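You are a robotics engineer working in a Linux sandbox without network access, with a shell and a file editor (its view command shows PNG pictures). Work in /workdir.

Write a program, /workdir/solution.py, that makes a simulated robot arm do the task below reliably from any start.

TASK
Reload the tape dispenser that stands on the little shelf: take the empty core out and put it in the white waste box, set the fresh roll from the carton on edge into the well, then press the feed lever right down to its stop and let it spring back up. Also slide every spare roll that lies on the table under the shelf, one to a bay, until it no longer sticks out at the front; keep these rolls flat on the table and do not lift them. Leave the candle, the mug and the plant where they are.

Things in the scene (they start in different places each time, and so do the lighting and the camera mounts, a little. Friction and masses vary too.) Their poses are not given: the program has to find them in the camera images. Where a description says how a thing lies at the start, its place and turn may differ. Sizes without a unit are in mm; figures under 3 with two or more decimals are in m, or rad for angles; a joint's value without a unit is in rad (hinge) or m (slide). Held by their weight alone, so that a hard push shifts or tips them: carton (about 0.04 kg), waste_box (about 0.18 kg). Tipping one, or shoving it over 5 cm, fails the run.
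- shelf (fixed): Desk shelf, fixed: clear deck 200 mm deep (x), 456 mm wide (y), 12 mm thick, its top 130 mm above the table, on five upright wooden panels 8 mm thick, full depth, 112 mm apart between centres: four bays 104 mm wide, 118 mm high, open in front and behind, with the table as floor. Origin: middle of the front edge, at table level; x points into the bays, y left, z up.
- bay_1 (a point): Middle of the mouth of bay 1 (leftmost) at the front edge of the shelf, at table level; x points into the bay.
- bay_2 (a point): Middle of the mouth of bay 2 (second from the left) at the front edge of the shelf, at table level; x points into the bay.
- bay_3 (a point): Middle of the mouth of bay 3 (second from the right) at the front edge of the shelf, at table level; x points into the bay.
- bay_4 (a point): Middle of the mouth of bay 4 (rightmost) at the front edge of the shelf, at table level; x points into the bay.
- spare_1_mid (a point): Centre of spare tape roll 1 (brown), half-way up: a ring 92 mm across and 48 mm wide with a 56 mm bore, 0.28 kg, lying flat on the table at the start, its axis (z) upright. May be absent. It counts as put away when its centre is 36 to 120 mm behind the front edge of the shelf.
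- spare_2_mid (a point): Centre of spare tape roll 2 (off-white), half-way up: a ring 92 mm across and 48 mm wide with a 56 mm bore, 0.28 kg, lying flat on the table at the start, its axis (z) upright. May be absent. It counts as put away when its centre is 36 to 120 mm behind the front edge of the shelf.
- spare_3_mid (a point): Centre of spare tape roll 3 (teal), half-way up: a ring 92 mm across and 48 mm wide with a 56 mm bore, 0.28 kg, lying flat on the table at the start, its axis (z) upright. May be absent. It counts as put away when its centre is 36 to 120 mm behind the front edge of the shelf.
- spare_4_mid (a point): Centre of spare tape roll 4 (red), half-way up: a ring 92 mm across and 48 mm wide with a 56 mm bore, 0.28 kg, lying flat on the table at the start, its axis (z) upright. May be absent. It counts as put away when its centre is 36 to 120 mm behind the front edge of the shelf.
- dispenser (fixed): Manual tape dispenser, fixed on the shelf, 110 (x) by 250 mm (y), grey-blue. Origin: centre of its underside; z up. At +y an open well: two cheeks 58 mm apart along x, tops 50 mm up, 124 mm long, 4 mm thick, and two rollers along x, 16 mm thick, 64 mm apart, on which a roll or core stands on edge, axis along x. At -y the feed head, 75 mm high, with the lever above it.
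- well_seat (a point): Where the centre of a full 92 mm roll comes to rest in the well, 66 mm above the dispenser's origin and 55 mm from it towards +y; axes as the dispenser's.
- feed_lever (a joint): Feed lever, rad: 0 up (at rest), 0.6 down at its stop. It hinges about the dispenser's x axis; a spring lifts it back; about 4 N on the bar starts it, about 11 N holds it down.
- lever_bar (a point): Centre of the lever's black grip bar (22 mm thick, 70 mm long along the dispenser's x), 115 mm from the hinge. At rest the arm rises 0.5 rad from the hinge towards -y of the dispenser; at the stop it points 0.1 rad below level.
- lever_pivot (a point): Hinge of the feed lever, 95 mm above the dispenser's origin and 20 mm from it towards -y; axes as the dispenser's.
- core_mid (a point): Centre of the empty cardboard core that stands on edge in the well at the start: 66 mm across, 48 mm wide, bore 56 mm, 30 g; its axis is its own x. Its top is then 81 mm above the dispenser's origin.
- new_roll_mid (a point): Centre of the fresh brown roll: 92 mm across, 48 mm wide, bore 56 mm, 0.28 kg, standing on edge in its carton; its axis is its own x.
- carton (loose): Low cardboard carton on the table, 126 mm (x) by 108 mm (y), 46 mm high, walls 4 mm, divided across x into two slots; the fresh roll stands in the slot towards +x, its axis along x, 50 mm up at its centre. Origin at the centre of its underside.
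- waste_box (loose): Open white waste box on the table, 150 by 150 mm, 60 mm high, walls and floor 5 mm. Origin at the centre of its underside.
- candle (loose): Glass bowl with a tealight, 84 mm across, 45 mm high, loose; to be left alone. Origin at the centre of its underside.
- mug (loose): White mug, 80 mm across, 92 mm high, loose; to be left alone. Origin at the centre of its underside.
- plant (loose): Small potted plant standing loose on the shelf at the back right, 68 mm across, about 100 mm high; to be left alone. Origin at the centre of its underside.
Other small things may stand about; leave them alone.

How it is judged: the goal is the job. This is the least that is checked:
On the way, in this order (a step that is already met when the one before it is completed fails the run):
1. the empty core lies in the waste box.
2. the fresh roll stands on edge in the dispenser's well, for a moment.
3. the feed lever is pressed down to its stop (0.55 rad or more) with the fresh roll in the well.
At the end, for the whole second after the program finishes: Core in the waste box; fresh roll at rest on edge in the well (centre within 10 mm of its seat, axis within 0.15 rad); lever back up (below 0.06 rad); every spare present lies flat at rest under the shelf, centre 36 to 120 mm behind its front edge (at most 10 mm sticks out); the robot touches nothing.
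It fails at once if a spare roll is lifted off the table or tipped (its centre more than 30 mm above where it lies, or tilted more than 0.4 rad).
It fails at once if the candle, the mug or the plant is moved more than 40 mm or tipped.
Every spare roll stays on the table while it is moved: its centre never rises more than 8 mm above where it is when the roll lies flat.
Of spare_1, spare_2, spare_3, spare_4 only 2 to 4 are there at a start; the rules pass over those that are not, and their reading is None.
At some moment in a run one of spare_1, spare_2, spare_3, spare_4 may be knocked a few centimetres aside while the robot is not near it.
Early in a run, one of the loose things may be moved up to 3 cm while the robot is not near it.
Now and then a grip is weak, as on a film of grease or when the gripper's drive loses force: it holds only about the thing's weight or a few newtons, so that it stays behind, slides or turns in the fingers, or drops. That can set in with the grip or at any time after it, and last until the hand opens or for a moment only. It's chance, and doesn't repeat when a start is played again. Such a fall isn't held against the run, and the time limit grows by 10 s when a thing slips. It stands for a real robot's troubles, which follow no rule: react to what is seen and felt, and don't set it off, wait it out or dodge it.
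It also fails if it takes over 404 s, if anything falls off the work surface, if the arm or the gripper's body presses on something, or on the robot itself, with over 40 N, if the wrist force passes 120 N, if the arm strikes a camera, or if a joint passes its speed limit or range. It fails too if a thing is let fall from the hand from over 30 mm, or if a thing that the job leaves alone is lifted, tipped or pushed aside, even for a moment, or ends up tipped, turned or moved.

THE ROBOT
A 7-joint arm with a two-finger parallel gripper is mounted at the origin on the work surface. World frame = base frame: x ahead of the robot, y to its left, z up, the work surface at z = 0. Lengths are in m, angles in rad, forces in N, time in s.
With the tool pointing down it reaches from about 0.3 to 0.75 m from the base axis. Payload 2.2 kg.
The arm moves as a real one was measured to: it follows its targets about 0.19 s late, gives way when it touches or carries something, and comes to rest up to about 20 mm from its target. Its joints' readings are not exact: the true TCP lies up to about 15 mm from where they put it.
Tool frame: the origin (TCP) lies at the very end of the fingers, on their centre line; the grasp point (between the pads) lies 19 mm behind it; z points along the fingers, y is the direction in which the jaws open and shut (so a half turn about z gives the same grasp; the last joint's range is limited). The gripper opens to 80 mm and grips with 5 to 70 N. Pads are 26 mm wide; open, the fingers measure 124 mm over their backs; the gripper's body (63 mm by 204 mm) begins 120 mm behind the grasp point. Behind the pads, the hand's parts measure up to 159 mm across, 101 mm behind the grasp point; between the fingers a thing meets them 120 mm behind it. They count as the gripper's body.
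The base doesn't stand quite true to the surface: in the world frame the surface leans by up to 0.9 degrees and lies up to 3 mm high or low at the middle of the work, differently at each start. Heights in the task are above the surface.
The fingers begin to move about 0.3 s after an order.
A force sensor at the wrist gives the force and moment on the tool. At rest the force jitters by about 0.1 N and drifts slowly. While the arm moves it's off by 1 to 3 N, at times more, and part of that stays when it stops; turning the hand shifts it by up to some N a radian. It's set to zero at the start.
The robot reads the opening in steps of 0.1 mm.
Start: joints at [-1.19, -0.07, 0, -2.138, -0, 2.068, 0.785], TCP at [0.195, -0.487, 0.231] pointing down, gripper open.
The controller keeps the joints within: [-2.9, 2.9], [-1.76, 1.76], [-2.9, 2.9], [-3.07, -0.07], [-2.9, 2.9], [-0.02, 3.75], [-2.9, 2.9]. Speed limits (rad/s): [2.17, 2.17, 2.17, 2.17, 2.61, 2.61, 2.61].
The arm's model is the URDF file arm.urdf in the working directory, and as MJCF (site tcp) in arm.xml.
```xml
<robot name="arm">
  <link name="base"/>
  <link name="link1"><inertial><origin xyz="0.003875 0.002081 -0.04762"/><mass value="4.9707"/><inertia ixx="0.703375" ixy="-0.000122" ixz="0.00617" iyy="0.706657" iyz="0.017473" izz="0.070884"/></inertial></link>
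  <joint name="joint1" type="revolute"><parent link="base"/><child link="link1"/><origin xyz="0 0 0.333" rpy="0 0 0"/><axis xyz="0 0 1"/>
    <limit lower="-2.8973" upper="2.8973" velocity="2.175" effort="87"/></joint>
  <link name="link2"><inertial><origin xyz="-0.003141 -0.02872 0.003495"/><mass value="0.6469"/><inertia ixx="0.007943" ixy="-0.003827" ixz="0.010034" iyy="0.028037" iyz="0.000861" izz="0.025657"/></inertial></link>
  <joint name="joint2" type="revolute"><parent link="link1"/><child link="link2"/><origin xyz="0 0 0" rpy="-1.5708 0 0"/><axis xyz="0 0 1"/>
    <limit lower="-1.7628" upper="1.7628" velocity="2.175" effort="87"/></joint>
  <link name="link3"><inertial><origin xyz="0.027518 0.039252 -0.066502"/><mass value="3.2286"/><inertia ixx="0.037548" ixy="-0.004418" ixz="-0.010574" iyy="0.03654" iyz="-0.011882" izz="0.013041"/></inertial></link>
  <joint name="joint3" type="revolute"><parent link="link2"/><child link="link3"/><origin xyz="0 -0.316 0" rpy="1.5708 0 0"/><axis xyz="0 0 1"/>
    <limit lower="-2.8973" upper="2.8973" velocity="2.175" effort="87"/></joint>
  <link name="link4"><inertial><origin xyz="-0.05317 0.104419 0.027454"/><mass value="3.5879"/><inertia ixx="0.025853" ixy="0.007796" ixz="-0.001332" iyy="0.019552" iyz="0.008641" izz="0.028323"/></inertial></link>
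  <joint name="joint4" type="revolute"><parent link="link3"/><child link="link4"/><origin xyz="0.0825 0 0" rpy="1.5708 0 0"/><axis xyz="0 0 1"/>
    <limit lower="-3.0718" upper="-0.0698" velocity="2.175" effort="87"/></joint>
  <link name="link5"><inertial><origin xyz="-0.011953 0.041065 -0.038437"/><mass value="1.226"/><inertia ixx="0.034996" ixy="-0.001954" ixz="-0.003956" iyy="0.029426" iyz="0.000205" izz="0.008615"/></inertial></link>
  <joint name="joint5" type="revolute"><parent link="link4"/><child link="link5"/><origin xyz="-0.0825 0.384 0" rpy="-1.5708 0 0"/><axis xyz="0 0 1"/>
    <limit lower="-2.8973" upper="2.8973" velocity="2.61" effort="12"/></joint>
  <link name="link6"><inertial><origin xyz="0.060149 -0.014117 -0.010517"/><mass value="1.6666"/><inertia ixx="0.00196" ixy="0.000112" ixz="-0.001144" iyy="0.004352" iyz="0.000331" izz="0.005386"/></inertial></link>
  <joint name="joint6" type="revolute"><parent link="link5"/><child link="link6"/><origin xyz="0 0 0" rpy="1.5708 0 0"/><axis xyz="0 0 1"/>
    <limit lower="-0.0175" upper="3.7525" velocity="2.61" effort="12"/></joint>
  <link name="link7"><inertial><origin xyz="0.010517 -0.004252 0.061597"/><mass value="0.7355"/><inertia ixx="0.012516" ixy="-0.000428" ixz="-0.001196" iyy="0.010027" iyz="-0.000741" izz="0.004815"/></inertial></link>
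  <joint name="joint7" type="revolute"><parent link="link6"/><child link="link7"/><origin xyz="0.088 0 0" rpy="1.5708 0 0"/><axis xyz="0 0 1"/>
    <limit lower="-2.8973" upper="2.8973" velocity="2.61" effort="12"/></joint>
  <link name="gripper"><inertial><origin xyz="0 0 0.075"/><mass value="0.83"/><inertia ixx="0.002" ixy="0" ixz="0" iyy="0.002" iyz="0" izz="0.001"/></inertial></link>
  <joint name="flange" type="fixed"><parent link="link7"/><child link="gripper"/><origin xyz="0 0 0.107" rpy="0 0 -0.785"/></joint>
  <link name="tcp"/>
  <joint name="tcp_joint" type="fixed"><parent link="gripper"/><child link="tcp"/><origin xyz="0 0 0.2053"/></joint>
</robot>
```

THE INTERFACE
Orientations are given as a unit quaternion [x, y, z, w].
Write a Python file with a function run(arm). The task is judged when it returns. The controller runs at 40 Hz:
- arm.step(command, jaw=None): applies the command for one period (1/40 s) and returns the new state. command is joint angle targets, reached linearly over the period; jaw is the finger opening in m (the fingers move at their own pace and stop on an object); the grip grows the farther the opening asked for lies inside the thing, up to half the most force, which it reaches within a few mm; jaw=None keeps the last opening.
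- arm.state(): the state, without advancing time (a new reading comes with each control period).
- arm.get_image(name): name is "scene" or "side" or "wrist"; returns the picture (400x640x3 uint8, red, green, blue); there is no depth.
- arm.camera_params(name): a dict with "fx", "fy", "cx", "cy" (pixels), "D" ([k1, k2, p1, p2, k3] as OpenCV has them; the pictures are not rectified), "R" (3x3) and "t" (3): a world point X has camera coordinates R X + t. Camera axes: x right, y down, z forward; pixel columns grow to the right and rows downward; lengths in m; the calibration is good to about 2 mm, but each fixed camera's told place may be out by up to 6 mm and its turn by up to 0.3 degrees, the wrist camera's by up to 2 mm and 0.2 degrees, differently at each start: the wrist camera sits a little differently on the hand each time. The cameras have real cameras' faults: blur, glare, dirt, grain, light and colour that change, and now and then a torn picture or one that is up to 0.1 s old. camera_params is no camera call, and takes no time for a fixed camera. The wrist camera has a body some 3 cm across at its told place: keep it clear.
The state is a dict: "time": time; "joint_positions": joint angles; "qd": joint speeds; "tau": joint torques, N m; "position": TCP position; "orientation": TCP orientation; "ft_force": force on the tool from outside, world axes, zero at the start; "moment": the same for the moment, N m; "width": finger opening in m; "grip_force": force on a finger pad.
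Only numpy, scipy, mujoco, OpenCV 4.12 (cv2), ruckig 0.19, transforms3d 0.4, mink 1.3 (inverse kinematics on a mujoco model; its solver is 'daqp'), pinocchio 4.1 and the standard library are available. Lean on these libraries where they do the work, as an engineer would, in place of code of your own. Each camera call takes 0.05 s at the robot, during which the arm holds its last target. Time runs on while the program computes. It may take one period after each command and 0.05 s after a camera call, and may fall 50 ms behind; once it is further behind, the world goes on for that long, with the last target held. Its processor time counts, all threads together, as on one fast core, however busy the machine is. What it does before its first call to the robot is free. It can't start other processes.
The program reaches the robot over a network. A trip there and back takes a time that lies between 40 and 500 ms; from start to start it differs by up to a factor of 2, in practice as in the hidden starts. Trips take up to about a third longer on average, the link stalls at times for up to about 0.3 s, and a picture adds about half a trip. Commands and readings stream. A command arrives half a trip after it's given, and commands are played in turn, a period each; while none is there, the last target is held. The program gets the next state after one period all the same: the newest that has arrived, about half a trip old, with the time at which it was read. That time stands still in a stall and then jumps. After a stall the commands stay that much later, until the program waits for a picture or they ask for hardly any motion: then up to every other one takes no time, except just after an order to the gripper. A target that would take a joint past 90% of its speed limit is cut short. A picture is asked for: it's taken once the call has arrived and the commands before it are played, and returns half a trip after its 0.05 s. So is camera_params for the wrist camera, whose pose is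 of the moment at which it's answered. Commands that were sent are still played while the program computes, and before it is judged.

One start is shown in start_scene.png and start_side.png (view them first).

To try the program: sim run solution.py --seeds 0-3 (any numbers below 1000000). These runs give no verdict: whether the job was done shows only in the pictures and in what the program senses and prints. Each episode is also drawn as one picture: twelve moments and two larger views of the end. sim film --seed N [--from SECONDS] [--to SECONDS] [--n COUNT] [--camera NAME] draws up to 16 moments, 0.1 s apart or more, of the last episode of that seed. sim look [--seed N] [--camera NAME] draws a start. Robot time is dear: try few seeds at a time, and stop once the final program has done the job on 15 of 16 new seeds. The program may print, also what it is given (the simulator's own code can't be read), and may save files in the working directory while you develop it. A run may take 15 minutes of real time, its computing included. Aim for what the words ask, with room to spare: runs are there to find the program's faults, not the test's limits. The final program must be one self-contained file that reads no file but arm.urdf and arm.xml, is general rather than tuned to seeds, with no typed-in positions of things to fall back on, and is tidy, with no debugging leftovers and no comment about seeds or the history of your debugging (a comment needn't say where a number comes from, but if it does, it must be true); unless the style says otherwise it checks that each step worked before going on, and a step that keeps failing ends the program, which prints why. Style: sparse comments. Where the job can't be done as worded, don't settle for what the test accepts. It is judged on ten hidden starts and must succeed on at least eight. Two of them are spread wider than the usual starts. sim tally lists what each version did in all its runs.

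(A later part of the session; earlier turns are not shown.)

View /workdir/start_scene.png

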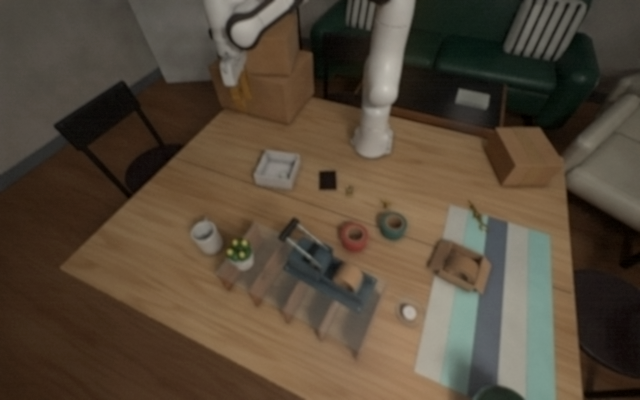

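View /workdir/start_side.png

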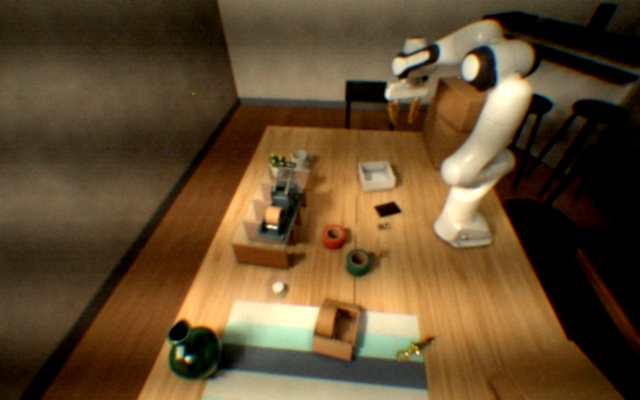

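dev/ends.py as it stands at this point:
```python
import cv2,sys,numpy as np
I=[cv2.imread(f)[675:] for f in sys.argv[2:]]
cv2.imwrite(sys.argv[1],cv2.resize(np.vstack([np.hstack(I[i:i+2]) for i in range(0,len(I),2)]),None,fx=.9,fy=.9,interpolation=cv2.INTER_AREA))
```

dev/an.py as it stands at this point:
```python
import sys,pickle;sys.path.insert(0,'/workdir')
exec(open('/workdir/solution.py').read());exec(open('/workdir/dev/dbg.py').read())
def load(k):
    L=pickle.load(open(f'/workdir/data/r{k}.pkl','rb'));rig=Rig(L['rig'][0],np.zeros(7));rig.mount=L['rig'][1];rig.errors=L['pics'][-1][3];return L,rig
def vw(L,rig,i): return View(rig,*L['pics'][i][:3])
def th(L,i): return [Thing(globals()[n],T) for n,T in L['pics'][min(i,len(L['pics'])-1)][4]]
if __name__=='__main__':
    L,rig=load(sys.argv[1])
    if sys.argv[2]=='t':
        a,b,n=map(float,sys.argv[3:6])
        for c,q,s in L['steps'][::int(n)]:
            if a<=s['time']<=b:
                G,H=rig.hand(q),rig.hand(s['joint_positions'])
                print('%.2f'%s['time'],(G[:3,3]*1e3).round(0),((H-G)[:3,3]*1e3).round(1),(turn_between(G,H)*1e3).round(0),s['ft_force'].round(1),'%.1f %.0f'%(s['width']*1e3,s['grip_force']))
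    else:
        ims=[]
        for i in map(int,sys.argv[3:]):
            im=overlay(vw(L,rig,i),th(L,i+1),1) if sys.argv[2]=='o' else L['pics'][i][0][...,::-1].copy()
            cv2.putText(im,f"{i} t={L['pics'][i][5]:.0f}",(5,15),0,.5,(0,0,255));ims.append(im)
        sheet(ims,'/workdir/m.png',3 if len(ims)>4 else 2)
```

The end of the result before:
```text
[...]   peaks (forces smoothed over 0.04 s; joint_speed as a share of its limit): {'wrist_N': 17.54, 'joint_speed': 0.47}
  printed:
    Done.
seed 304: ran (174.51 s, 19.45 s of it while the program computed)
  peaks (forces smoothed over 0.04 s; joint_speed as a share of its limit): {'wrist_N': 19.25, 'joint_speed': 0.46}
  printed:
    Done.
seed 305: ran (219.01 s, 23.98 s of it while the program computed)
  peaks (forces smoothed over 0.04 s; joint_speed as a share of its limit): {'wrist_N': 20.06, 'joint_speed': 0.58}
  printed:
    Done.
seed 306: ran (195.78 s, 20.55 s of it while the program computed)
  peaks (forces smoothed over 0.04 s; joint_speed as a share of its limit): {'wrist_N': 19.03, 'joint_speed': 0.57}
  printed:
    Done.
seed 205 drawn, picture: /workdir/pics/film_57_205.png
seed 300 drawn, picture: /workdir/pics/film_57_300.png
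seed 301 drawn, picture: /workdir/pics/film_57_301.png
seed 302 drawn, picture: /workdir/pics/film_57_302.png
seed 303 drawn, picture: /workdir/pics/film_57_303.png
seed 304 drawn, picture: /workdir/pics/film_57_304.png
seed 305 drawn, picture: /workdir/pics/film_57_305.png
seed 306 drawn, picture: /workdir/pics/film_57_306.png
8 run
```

```bash
cd /workdir; sim run solution.py --seeds 307-315; python dev/ends.py m1.png $(ls pics/film_*_30[0-7].png); python dev/ends.py m2.png $(ls pics/film_*_30[89].png pics/film_*_31?.png)
```

View /workdir/m1.png

View /workdir/m2.png

```text
seed 307: ran (225.05 s, 23.53 s of it while the program computed)
  peaks (forces smoothed over 0.04 s; joint_speed as a share of its limit): {'wrist_N': 16.77, 'joint_speed': 0.58}
  printed:
    No firm grip on the ring.
    Done.
seed 308: ran (167.06 s, 18.35 s of it while the program computed)
  peaks (forces smoothed over 0.04 s; joint_speed as a share of its limit): {'wrist_N': 21.76, 'joint_speed': 0.53}
  printed:
    A spare roll still sticks out.
    Done.
seed 309: ran (178.34 s, 18.82 s of it while the program computed)
  peaks (forces smoothed over 0.04 s; joint_speed as a share of its limit): {'wrist_N': 18.9, 'joint_speed': 0.58}
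  printed:
    Done.
seed 310: ran (208.81 s, 23.28 s of it while the program computed)
  peaks (forces smoothed over 0.04 s; joint_speed as a share of its limit): {'wrist_N': 17.36, 'joint_speed': 0.57}
  printed:
    Done.
seed 311: ran (212.52 s, 24.88 s of it while the program computed)
  peaks (forces smoothed over 0.04 s; joint_speed as a share of its limit): {'wrist_N': 19.28, 'joint_speed': 0.58}
  printed:
    Done.
seed 312: ran (225.41 s, 24.55 s of it while the program computed)
  peaks (forces smoothed over 0.04 s; joint_speed as a share of its limit): {'wrist_N': 17.29, 'joint_speed': 0.56}
  printed:
    Done.
seed 313: ran (188.51 s, 20.82 s of it while the program computed)
  peaks (forces smoothed over 0.04 s; joint_speed as a share of its limit): {'wrist_N': 18.19, 'joint_speed': 0.53}
  printed:
    Done.
seed 314: ran (163.5 s, 17.62 s of it while the program computed)
  peaks (forces smoothed over 0.04 s; joint_speed as a share of its limit): {'wrist_N': 18.19, 'joint_speed': 0.49}
  printed:
    Done.
seed 315: ran (193.07 s, 20.19 s of it while the program computed)
  peaks (forces smoothed over 0.04 s; joint_speed as a share of its limit): {'wrist_N': 22.16, 'joint_speed': 0.52}
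  printed:
    Done.
seed 307 drawn, picture: /workdir/pics/film_66_307.png
seed 308 drawn, picture: /workdir/pics/film_66_308.png
seed 309 drawn, picture: /workdir/pics/film_66_309.png
seed 310 drawn, picture: /workdir/pics/film_66_310.png
seed 311 drawn, picture: /workdir/pics/film_66_311.png
seed 312 drawn, picture: /workdir/pics/film_66_312.png
seed 313 drawn, picture: /workdir/pics/film_66_313.png
seed 314 drawn, picture: /workdir/pics/film_66_314.png
seed 315 drawn, picture: /workdir/pics/film_66_315.png
9 run
```

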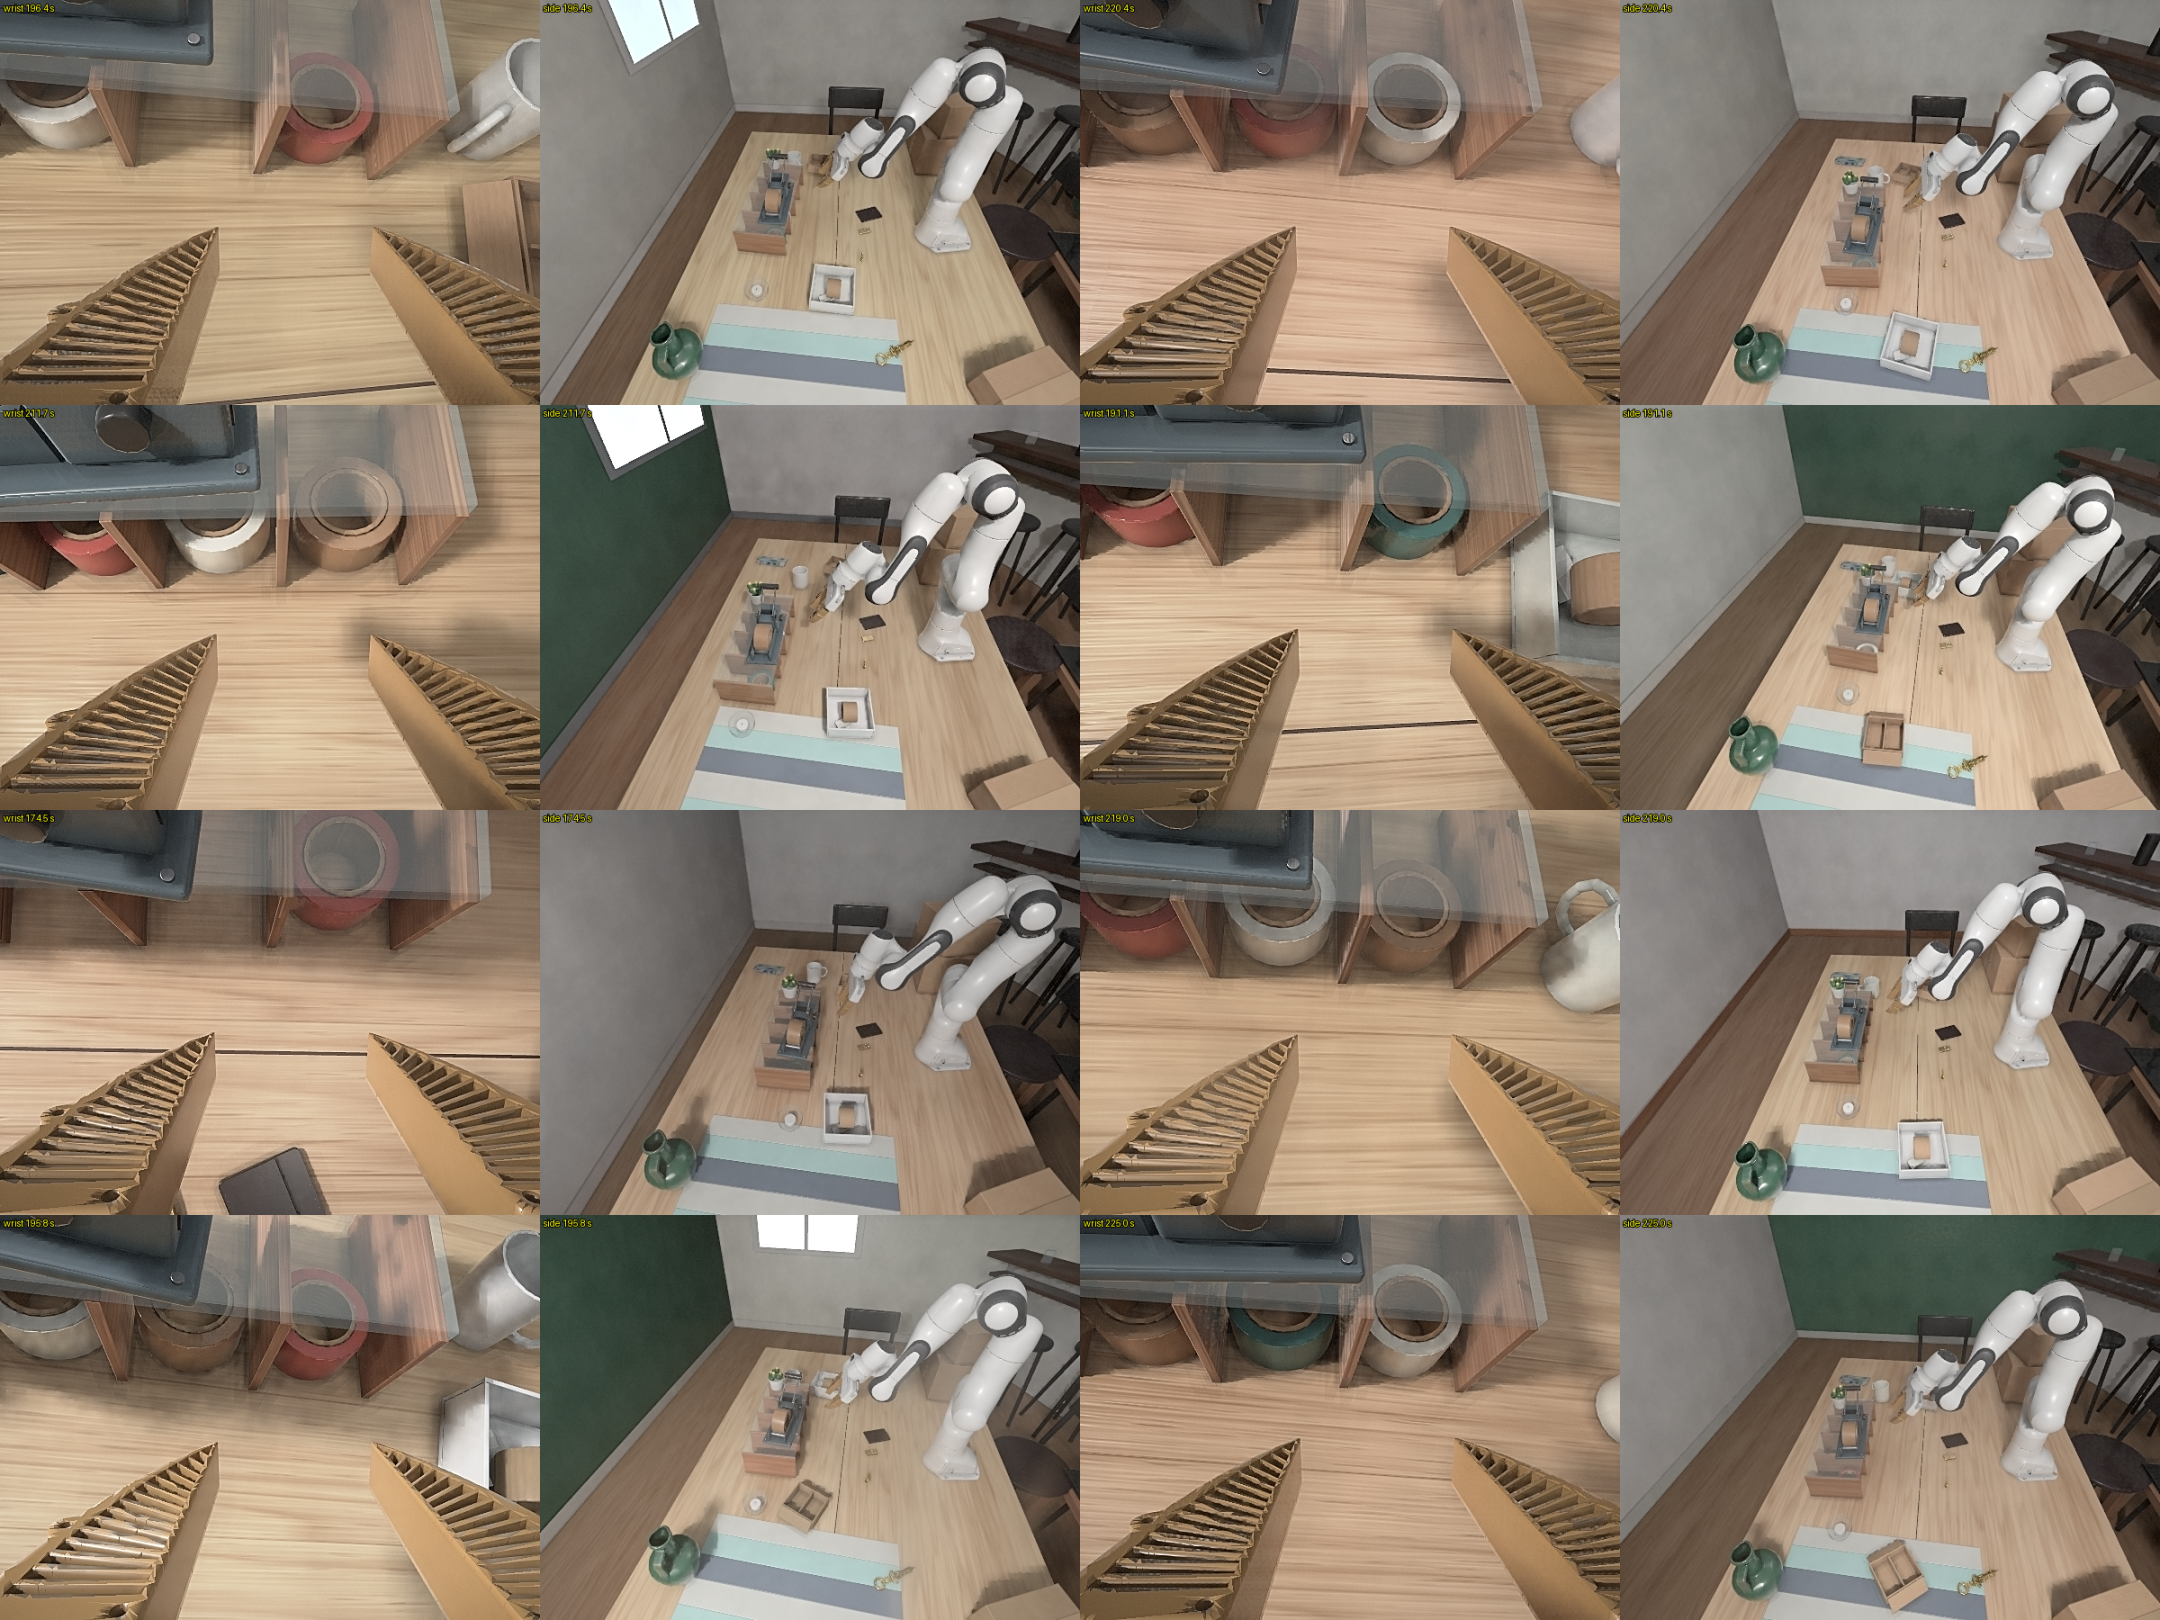

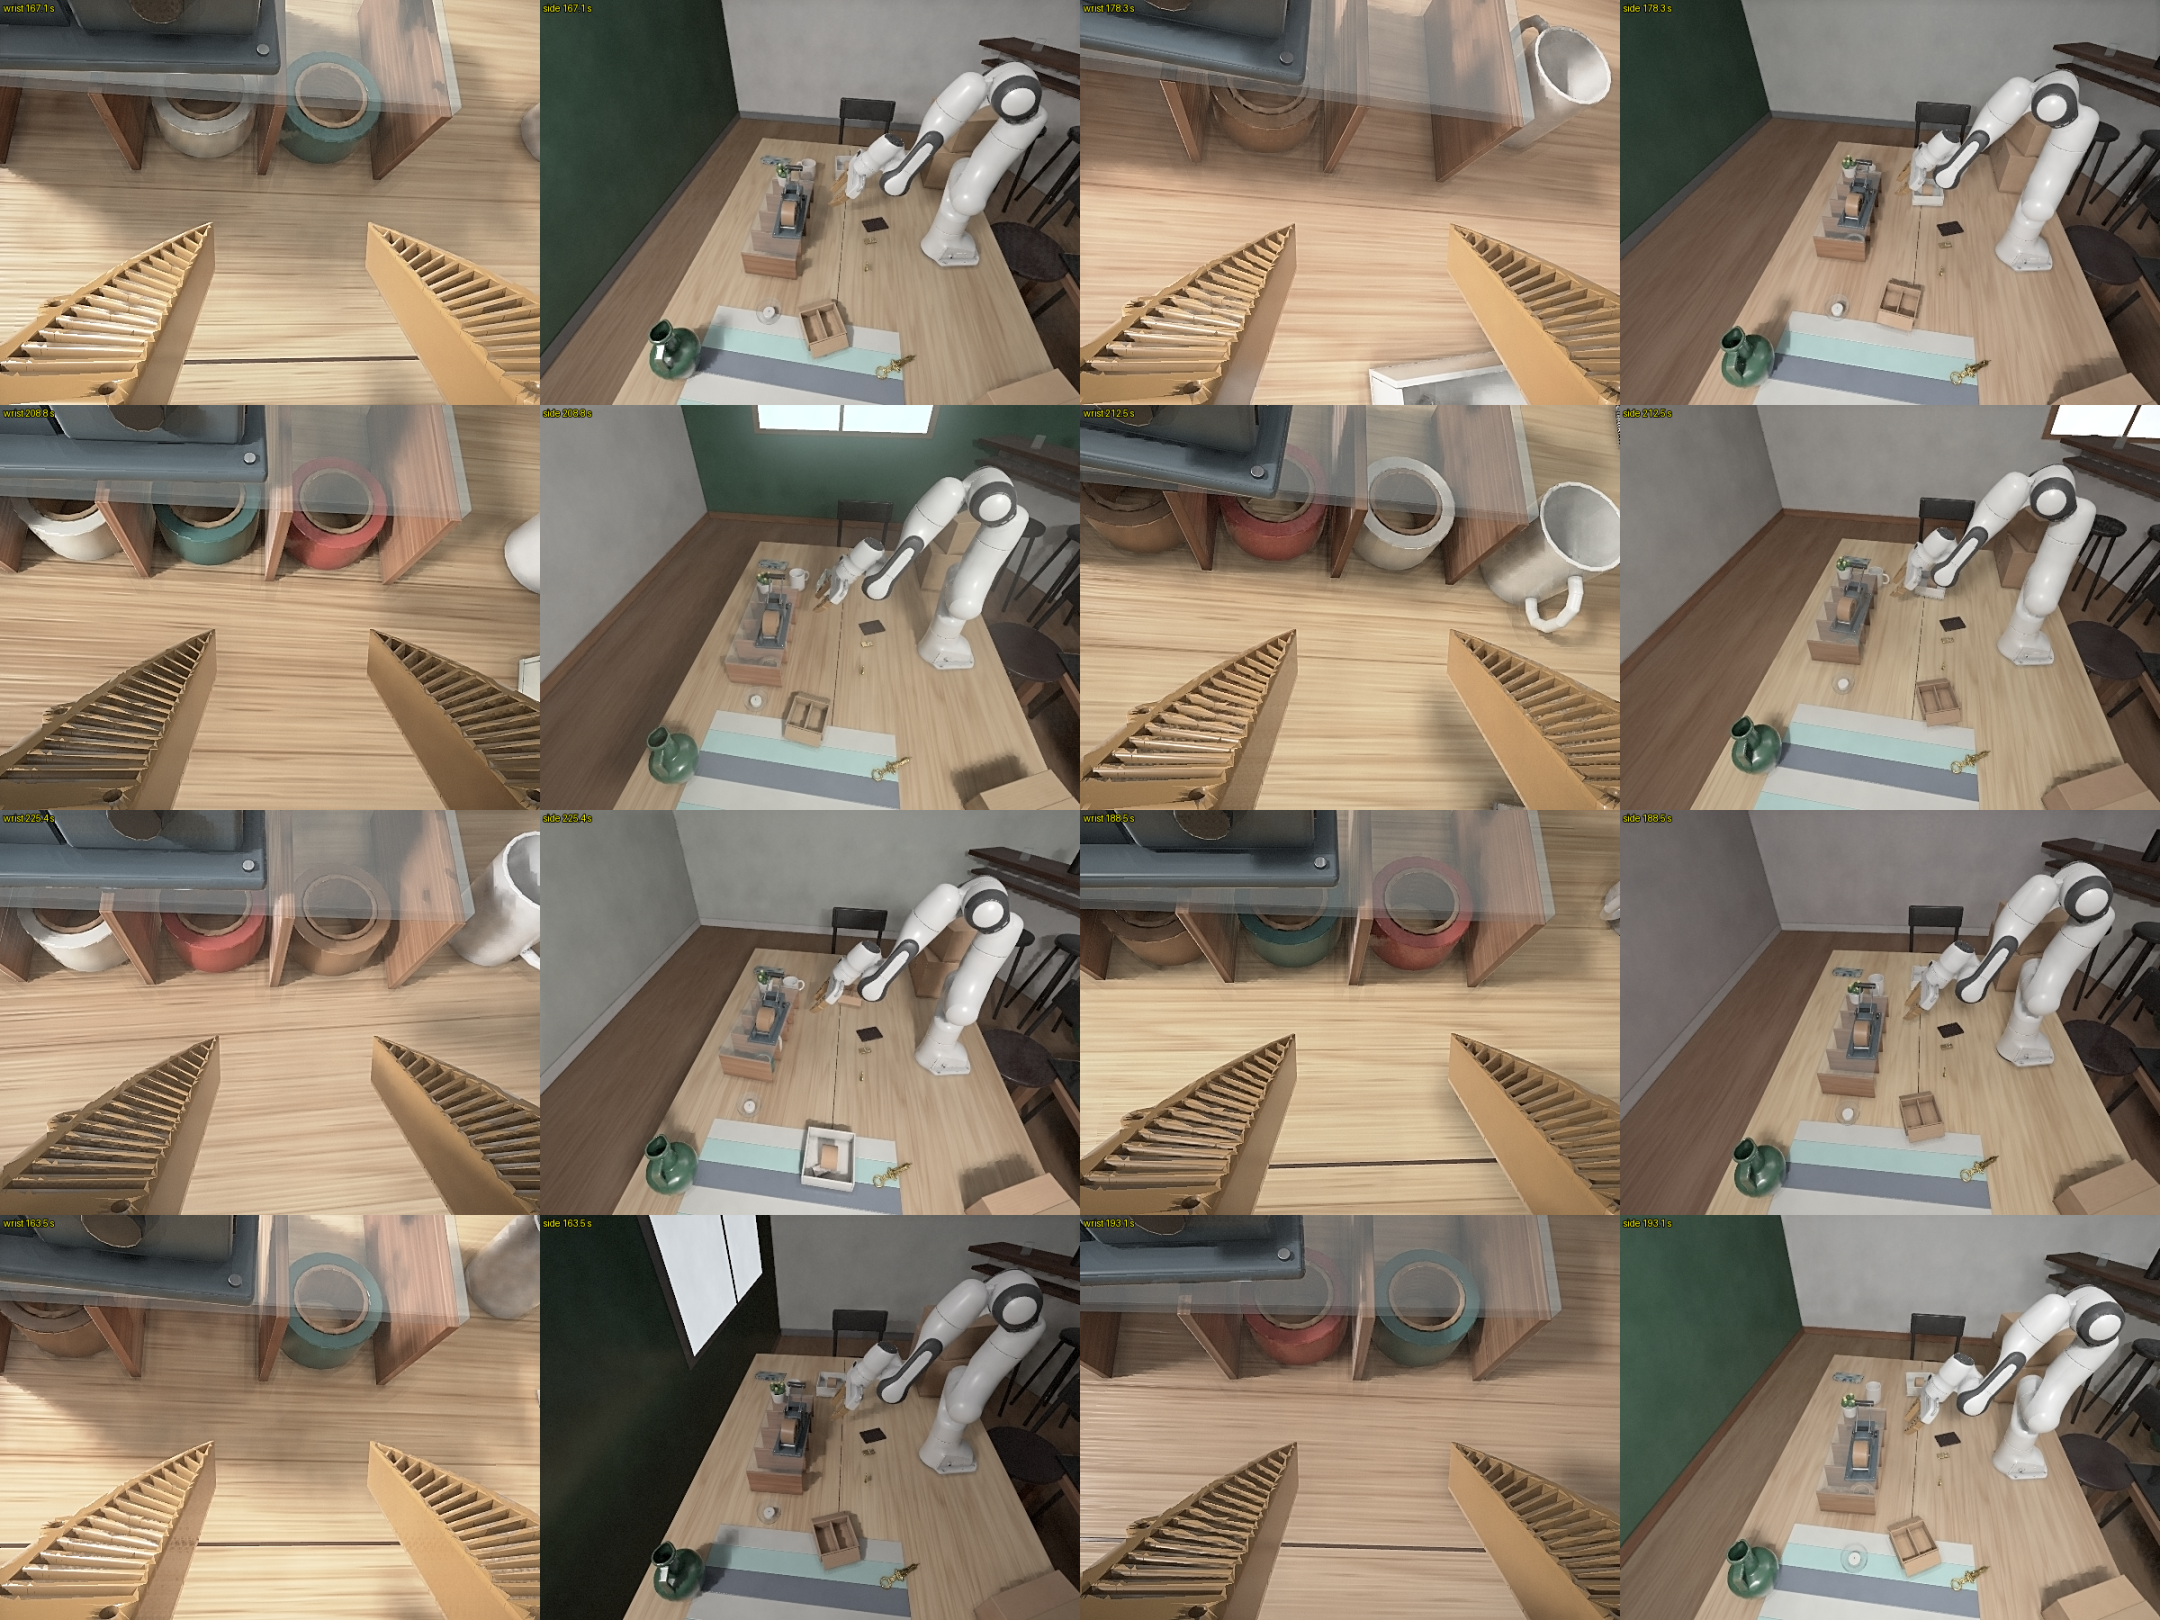

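```bash
cd /workdir; fs=""; for s in $(seq 300 315); do fs="$fs $(sim film --seed $s --from 38 --n 2 --camera scene | awk '{print $2}')"; done; python - $fs <<'E'
import cv2,sys,numpy as np
O=[]
for f in sys.argv[1:]:
    I=cv2.imread(f);w=round(I.shape[0]*1.6);a,b=[cv2.cvtColor(I[:,i*w:(i+1)*w],cv2.COLOR_BGR2GRAY) for i in(0,1)]
    O.append(cv2.resize(np.dstack([a,a,b]),(800,500))[130:450,170:670])
cv2.imwrite('m.png',np.vstack([np.hstack(O[i:i+4]) for i in range(0,16,4)]))
E
sim tally | tail -12; grep -n -i -e seed -e debug -e 'open(' -e pickle solution.py; grep -c . solution.py
```

View /workdir/m.png

```text
version 6, dev/traced.py: 4 runs, on seeds 0-1,3,6; peak wrist force 20 N, highest fall 0 mm, largest shift of a thing to be left alone 1 mm
version 7, dev/traced.py: 8 runs, on seeds 1-4,7-10; peak wrist force 20 N, highest fall 1 mm, largest shift of a thing to be left alone 32 mm
version 8, dev/dropped.py: 2 runs, on seeds 1,9; peak wrist force 40 N, highest fall 158 mm, largest shift of a thing to be left alone 1 mm
version 9, dev/dropped.py: 2 runs, on seeds 1,9; peak wrist force 20 N, highest fall 106 mm, largest shift of a thing to be left alone 1 mm
version 10, dev/dropped.py: 1 runs, on seeds 1; peak wrist force 4 N, highest fall 12 mm, largest shift of a thing to be left alone 0 mm
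version 11, dev/dropped.py: 2 runs, on seeds 1,8; peak wrist force 38 N, highest fall 7 mm, largest shift of a thing to be left alone 0 mm
version 12, dev/dropped.py: 1 runs, on seeds 8; peak wrist force 4 N, highest fall 7 mm, largest shift of a thing to be left alone 0 mm
version 13, dev/shorted.py: 1 runs, on seeds 11; peak wrist force 3 N, highest fall 0 mm, largest shift of a thing to be left alone 0 mm
version 14, solution.py: 8 runs, on seeds 100-107; peak wrist force 21 N, highest fall 0 mm, largest shift of a thing to be left alone 1 mm
version 15, dev/traced.py: 1 runs, on seeds 106; peak wrist force 17 N, highest fall 0 mm, largest shift of a thing to be left alone 2 mm
version 16, solution.py: 8 runs, on seeds 200-207; peak wrist force 21 N, highest fall 0 mm, largest shift of a thing to be left alone 1 mm
version 17, solution.py as it stands: 17 runs, on seeds 205,300-315; peak wrist force 22 N, highest fall 1 mm, largest shift of a thing to be left alone 1 mm
1104
Traceback (most recent call last):
  File "<stdin>", line 5, in <module>
ValueError: all the input array dimensions except for the concatenation axis must match exactly, but along dimension 1, the array at index 0 has size 720 and the array at index 2 has size 480
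```

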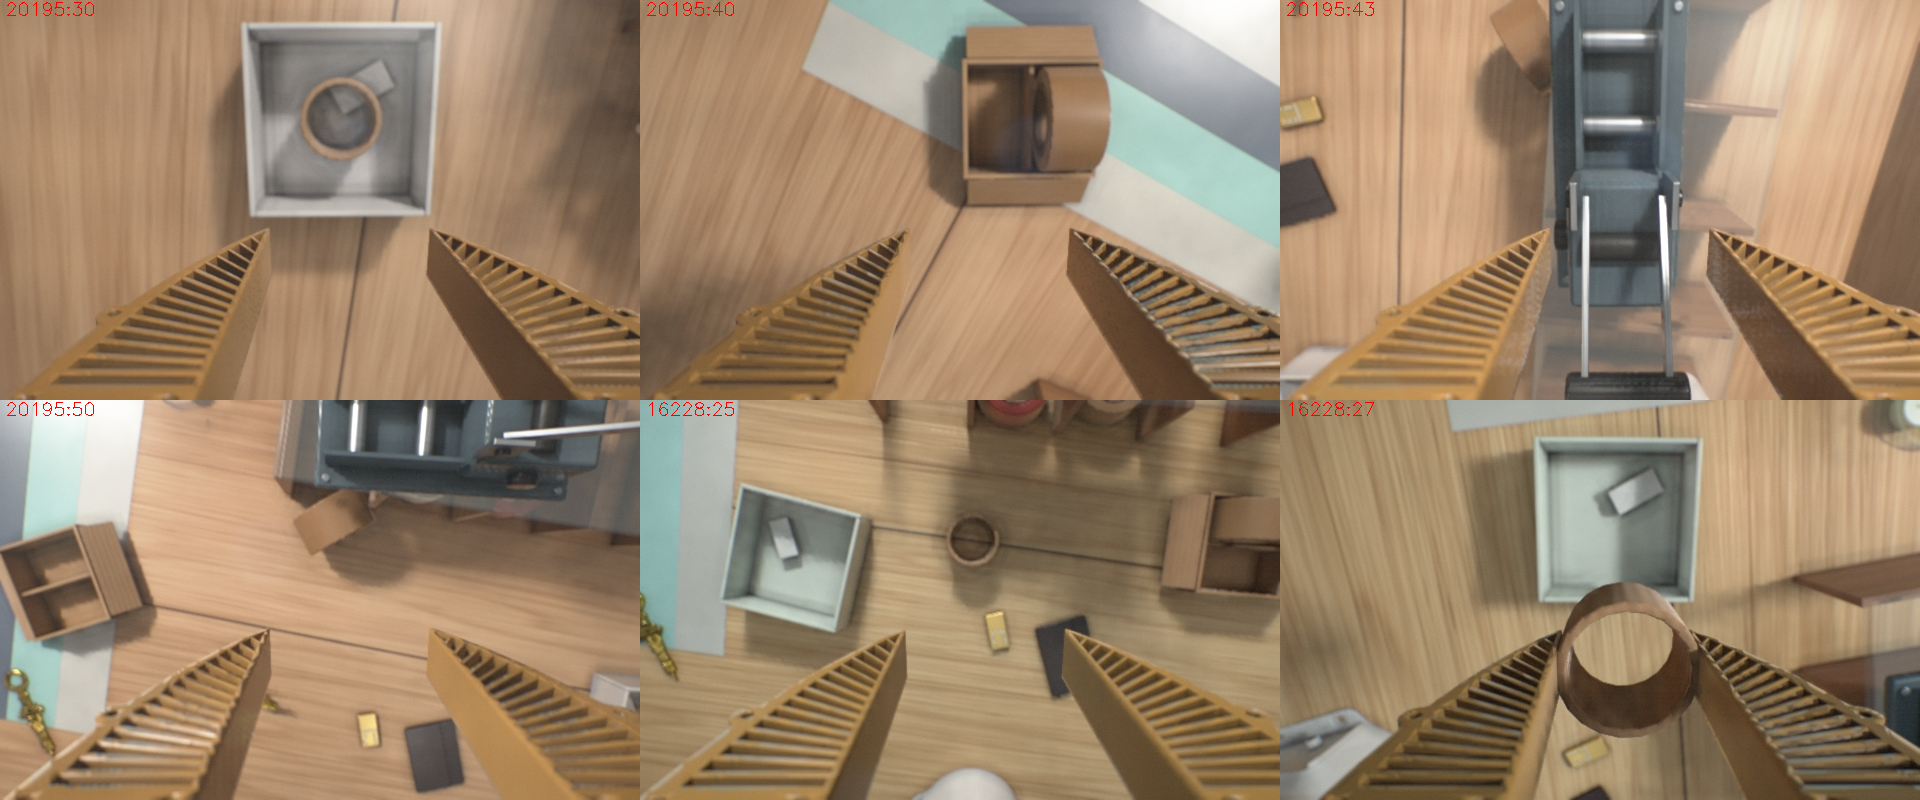

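```bash
cd /workdir; cat > dev/t11.py <<'E'
from an import *
O=[]
for k in '20886 22328 21204 16621 20806'.split():
    L,rig=load(k);n=len(L['pics'])
    for i in (2,n-6):
        v=vw(L,rig,i);X,Y=np.meshgrid(np.arange(.76,.14,-.002),np.arange(.5,-.5,-.002),indexing='ij')
        O.append(cv2.remap(L['pics'][i][0],v.project(np.dstack([X,Y,X*0])).astype('f'),None,1)[...,::-1])
sheet(O,'m.png',2)
L,rig=load('20886');a,b=[e[1:] for e in L['ev'] if e[0]=='drag'][-1]
for c,q,s in L['steps'][a:b:25]:print(round(s['time'],1),rig.hand(s['joint_positions'])[:3,3])
E
python dev/t11.py
```

View /workdir/m.png

```text
102.0 [ 0.3228 -0.3235  0.299 ]
102.6 [ 0.324  -0.3257  0.2831]
103.2 [ 0.3212 -0.3188  0.1303]
104.0 [ 0.3198 -0.3158  0.0673]
104.6 [ 0.3246 -0.3194  0.0637]
105.4 [ 0.3386 -0.3351  0.025 ]
106.0 [ 0.3389 -0.3346  0.0249]
106.6 [ 0.3433 -0.2972  0.0239]
107.2 [ 0.3431 -0.252   0.0216]
107.9 [ 0.3439 -0.207   0.0217]
108.5 [ 0.3448 -0.162   0.0219]
109.1 [ 0.3475 -0.1182  0.0223]
109.8 [ 0.3627 -0.0776  0.0229]
110.4 [ 0.3839 -0.0409  0.0229]
111.0 [ 0.4052 -0.0035  0.0231]
111.6 [0.4272 0.0327 0.0231]
112.3 [0.4488 0.0715 0.0225]
112.9 [0.4697 0.1097 0.0221]
113.5 [0.4888 0.1441 0.0217]
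114.1 [0.5141 0.1762 0.0214]
114.9 [0.5337 0.1785 0.021 ]
```

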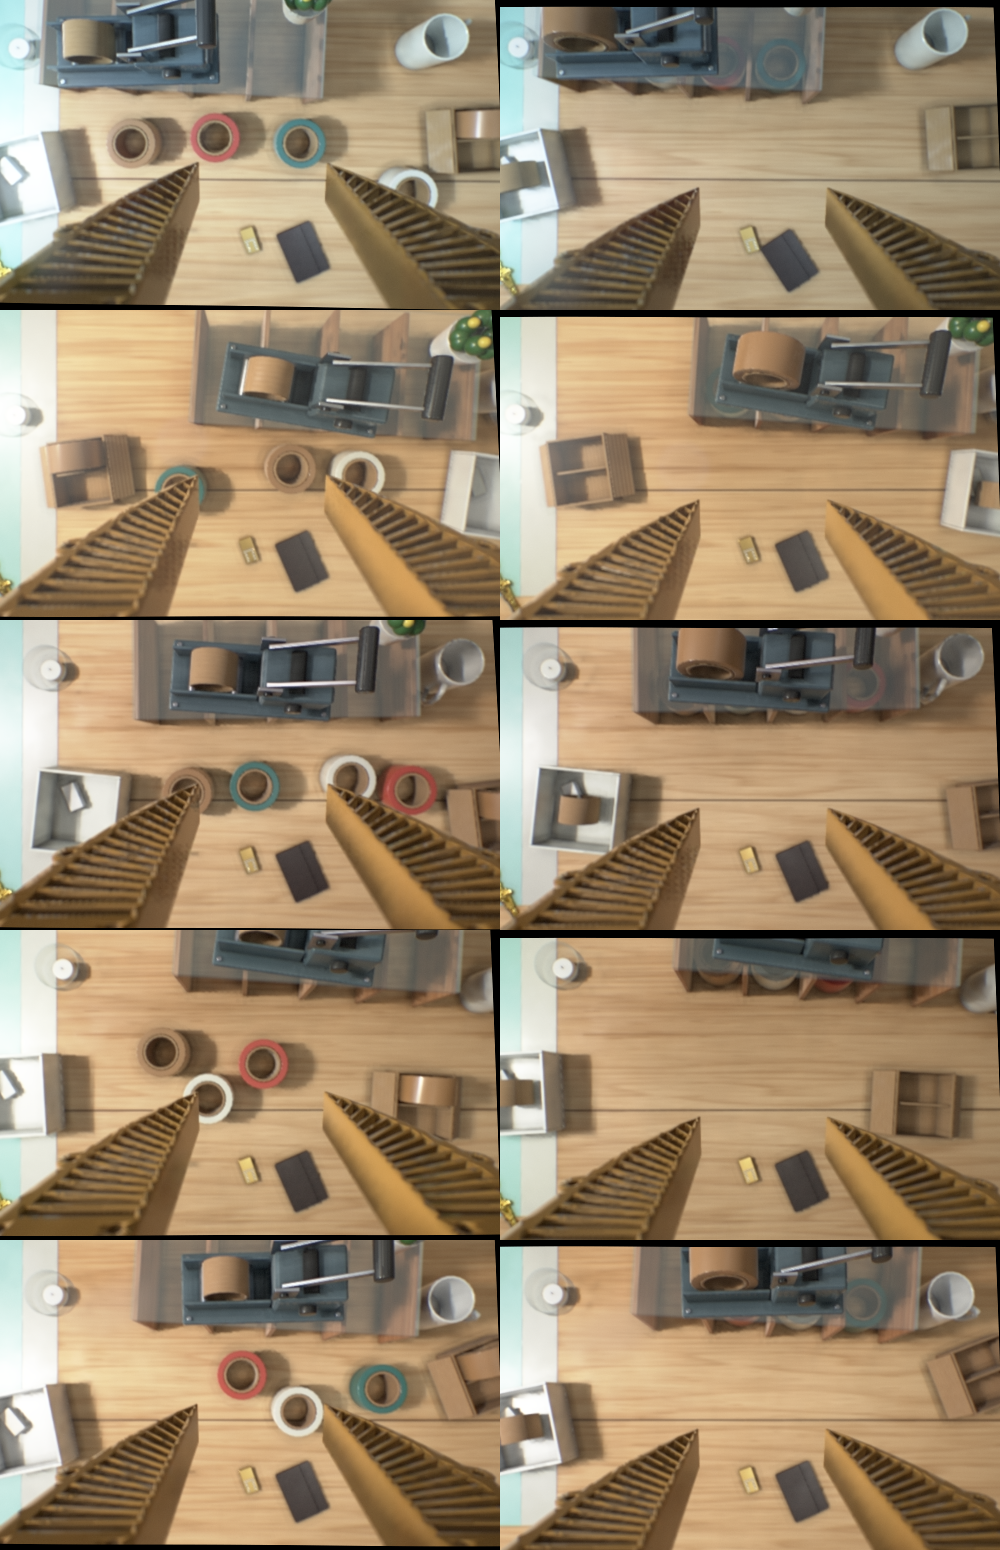

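```bash
cd /workdir; cat > dev/t12.py <<'E'
from an import *
rng=np.random.default_rng(1);W=np.array([(.317,-.118),(.298,-.054),(.197,-.098),(.22,-.158)],'f');res=[]
gap=lambda p:min(-cv2.pointPolygonTest(W,(float(p[0]),float(p[1])),True),norm(p[:2]-np.array([.295,.003]))-.017)-.046
for it in range(150):
    sh=Thing(SHELF,pose((rng.uniform(.49,.66),rng.uniform(-.14,.14),0),rng.uniform(-.12,.12)));s=rng.choice([-1,1])
    ob=[Thing(S,pose((rng.uniform(.34,min(.49,sh.p[0]-.11)),g*rng.uniform(.3,.48),0),rng.uniform(-.3,.3))) for S,g in((WASTE_BOX,s),(CARTON,-s))];sp=[];n=rng.integers(2,5)
    for _ in range(500):
        p=np.array([rng.uniform(.33,.58),rng.uniform(-.33,.33),0])
        if len(sp)<n and gap(p)>.005 and sh.local(p)[0]<-.03 and min(clearance(t,p[:2]) for t in [sh,*ob,*sp])>.052: sp.append(Thing(SPARE,pose(p)))
    bays=list(BAYS_Y);m=1
    while sp:
        a,b,r=Router(sh,sp,ob,-.045).first_move(bays);sp.remove(a);bays.remove(b);m=min(m,*map(gap,apply(sh.T,r)))
    res.append(m)
print(np.sort(res)[:12]*1e3)
E
OPENBLAS_NUM_THREADS=1 python dev/t12.py; sim run solution.py --seeds 7; sim tally | tail -1
```

```text
[ 3.7084  5.9096  6.0896  6.4183  7.0796  7.1941  7.2146  7.5172  7.6305  8.4068  9.9807 10.0395]
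seed 7: ran (215.07 s, 23.07 s of it while the program computed)
  peaks (forces smoothed over 0.04 s; joint_speed as a share of its limit): {'wrist_N': 19.41, 'joint_speed': 0.53}
  printed:
    Done.
seed 7 drawn, picture: /workdir/pics/film_67_7.png
1 run
version 17, solution.py as it stands: 18 runs, on seeds 7,205,300-315; peak wrist force 22 N, highest fall 1 mm, largest shift of a thing to be left alone 1 mm
```

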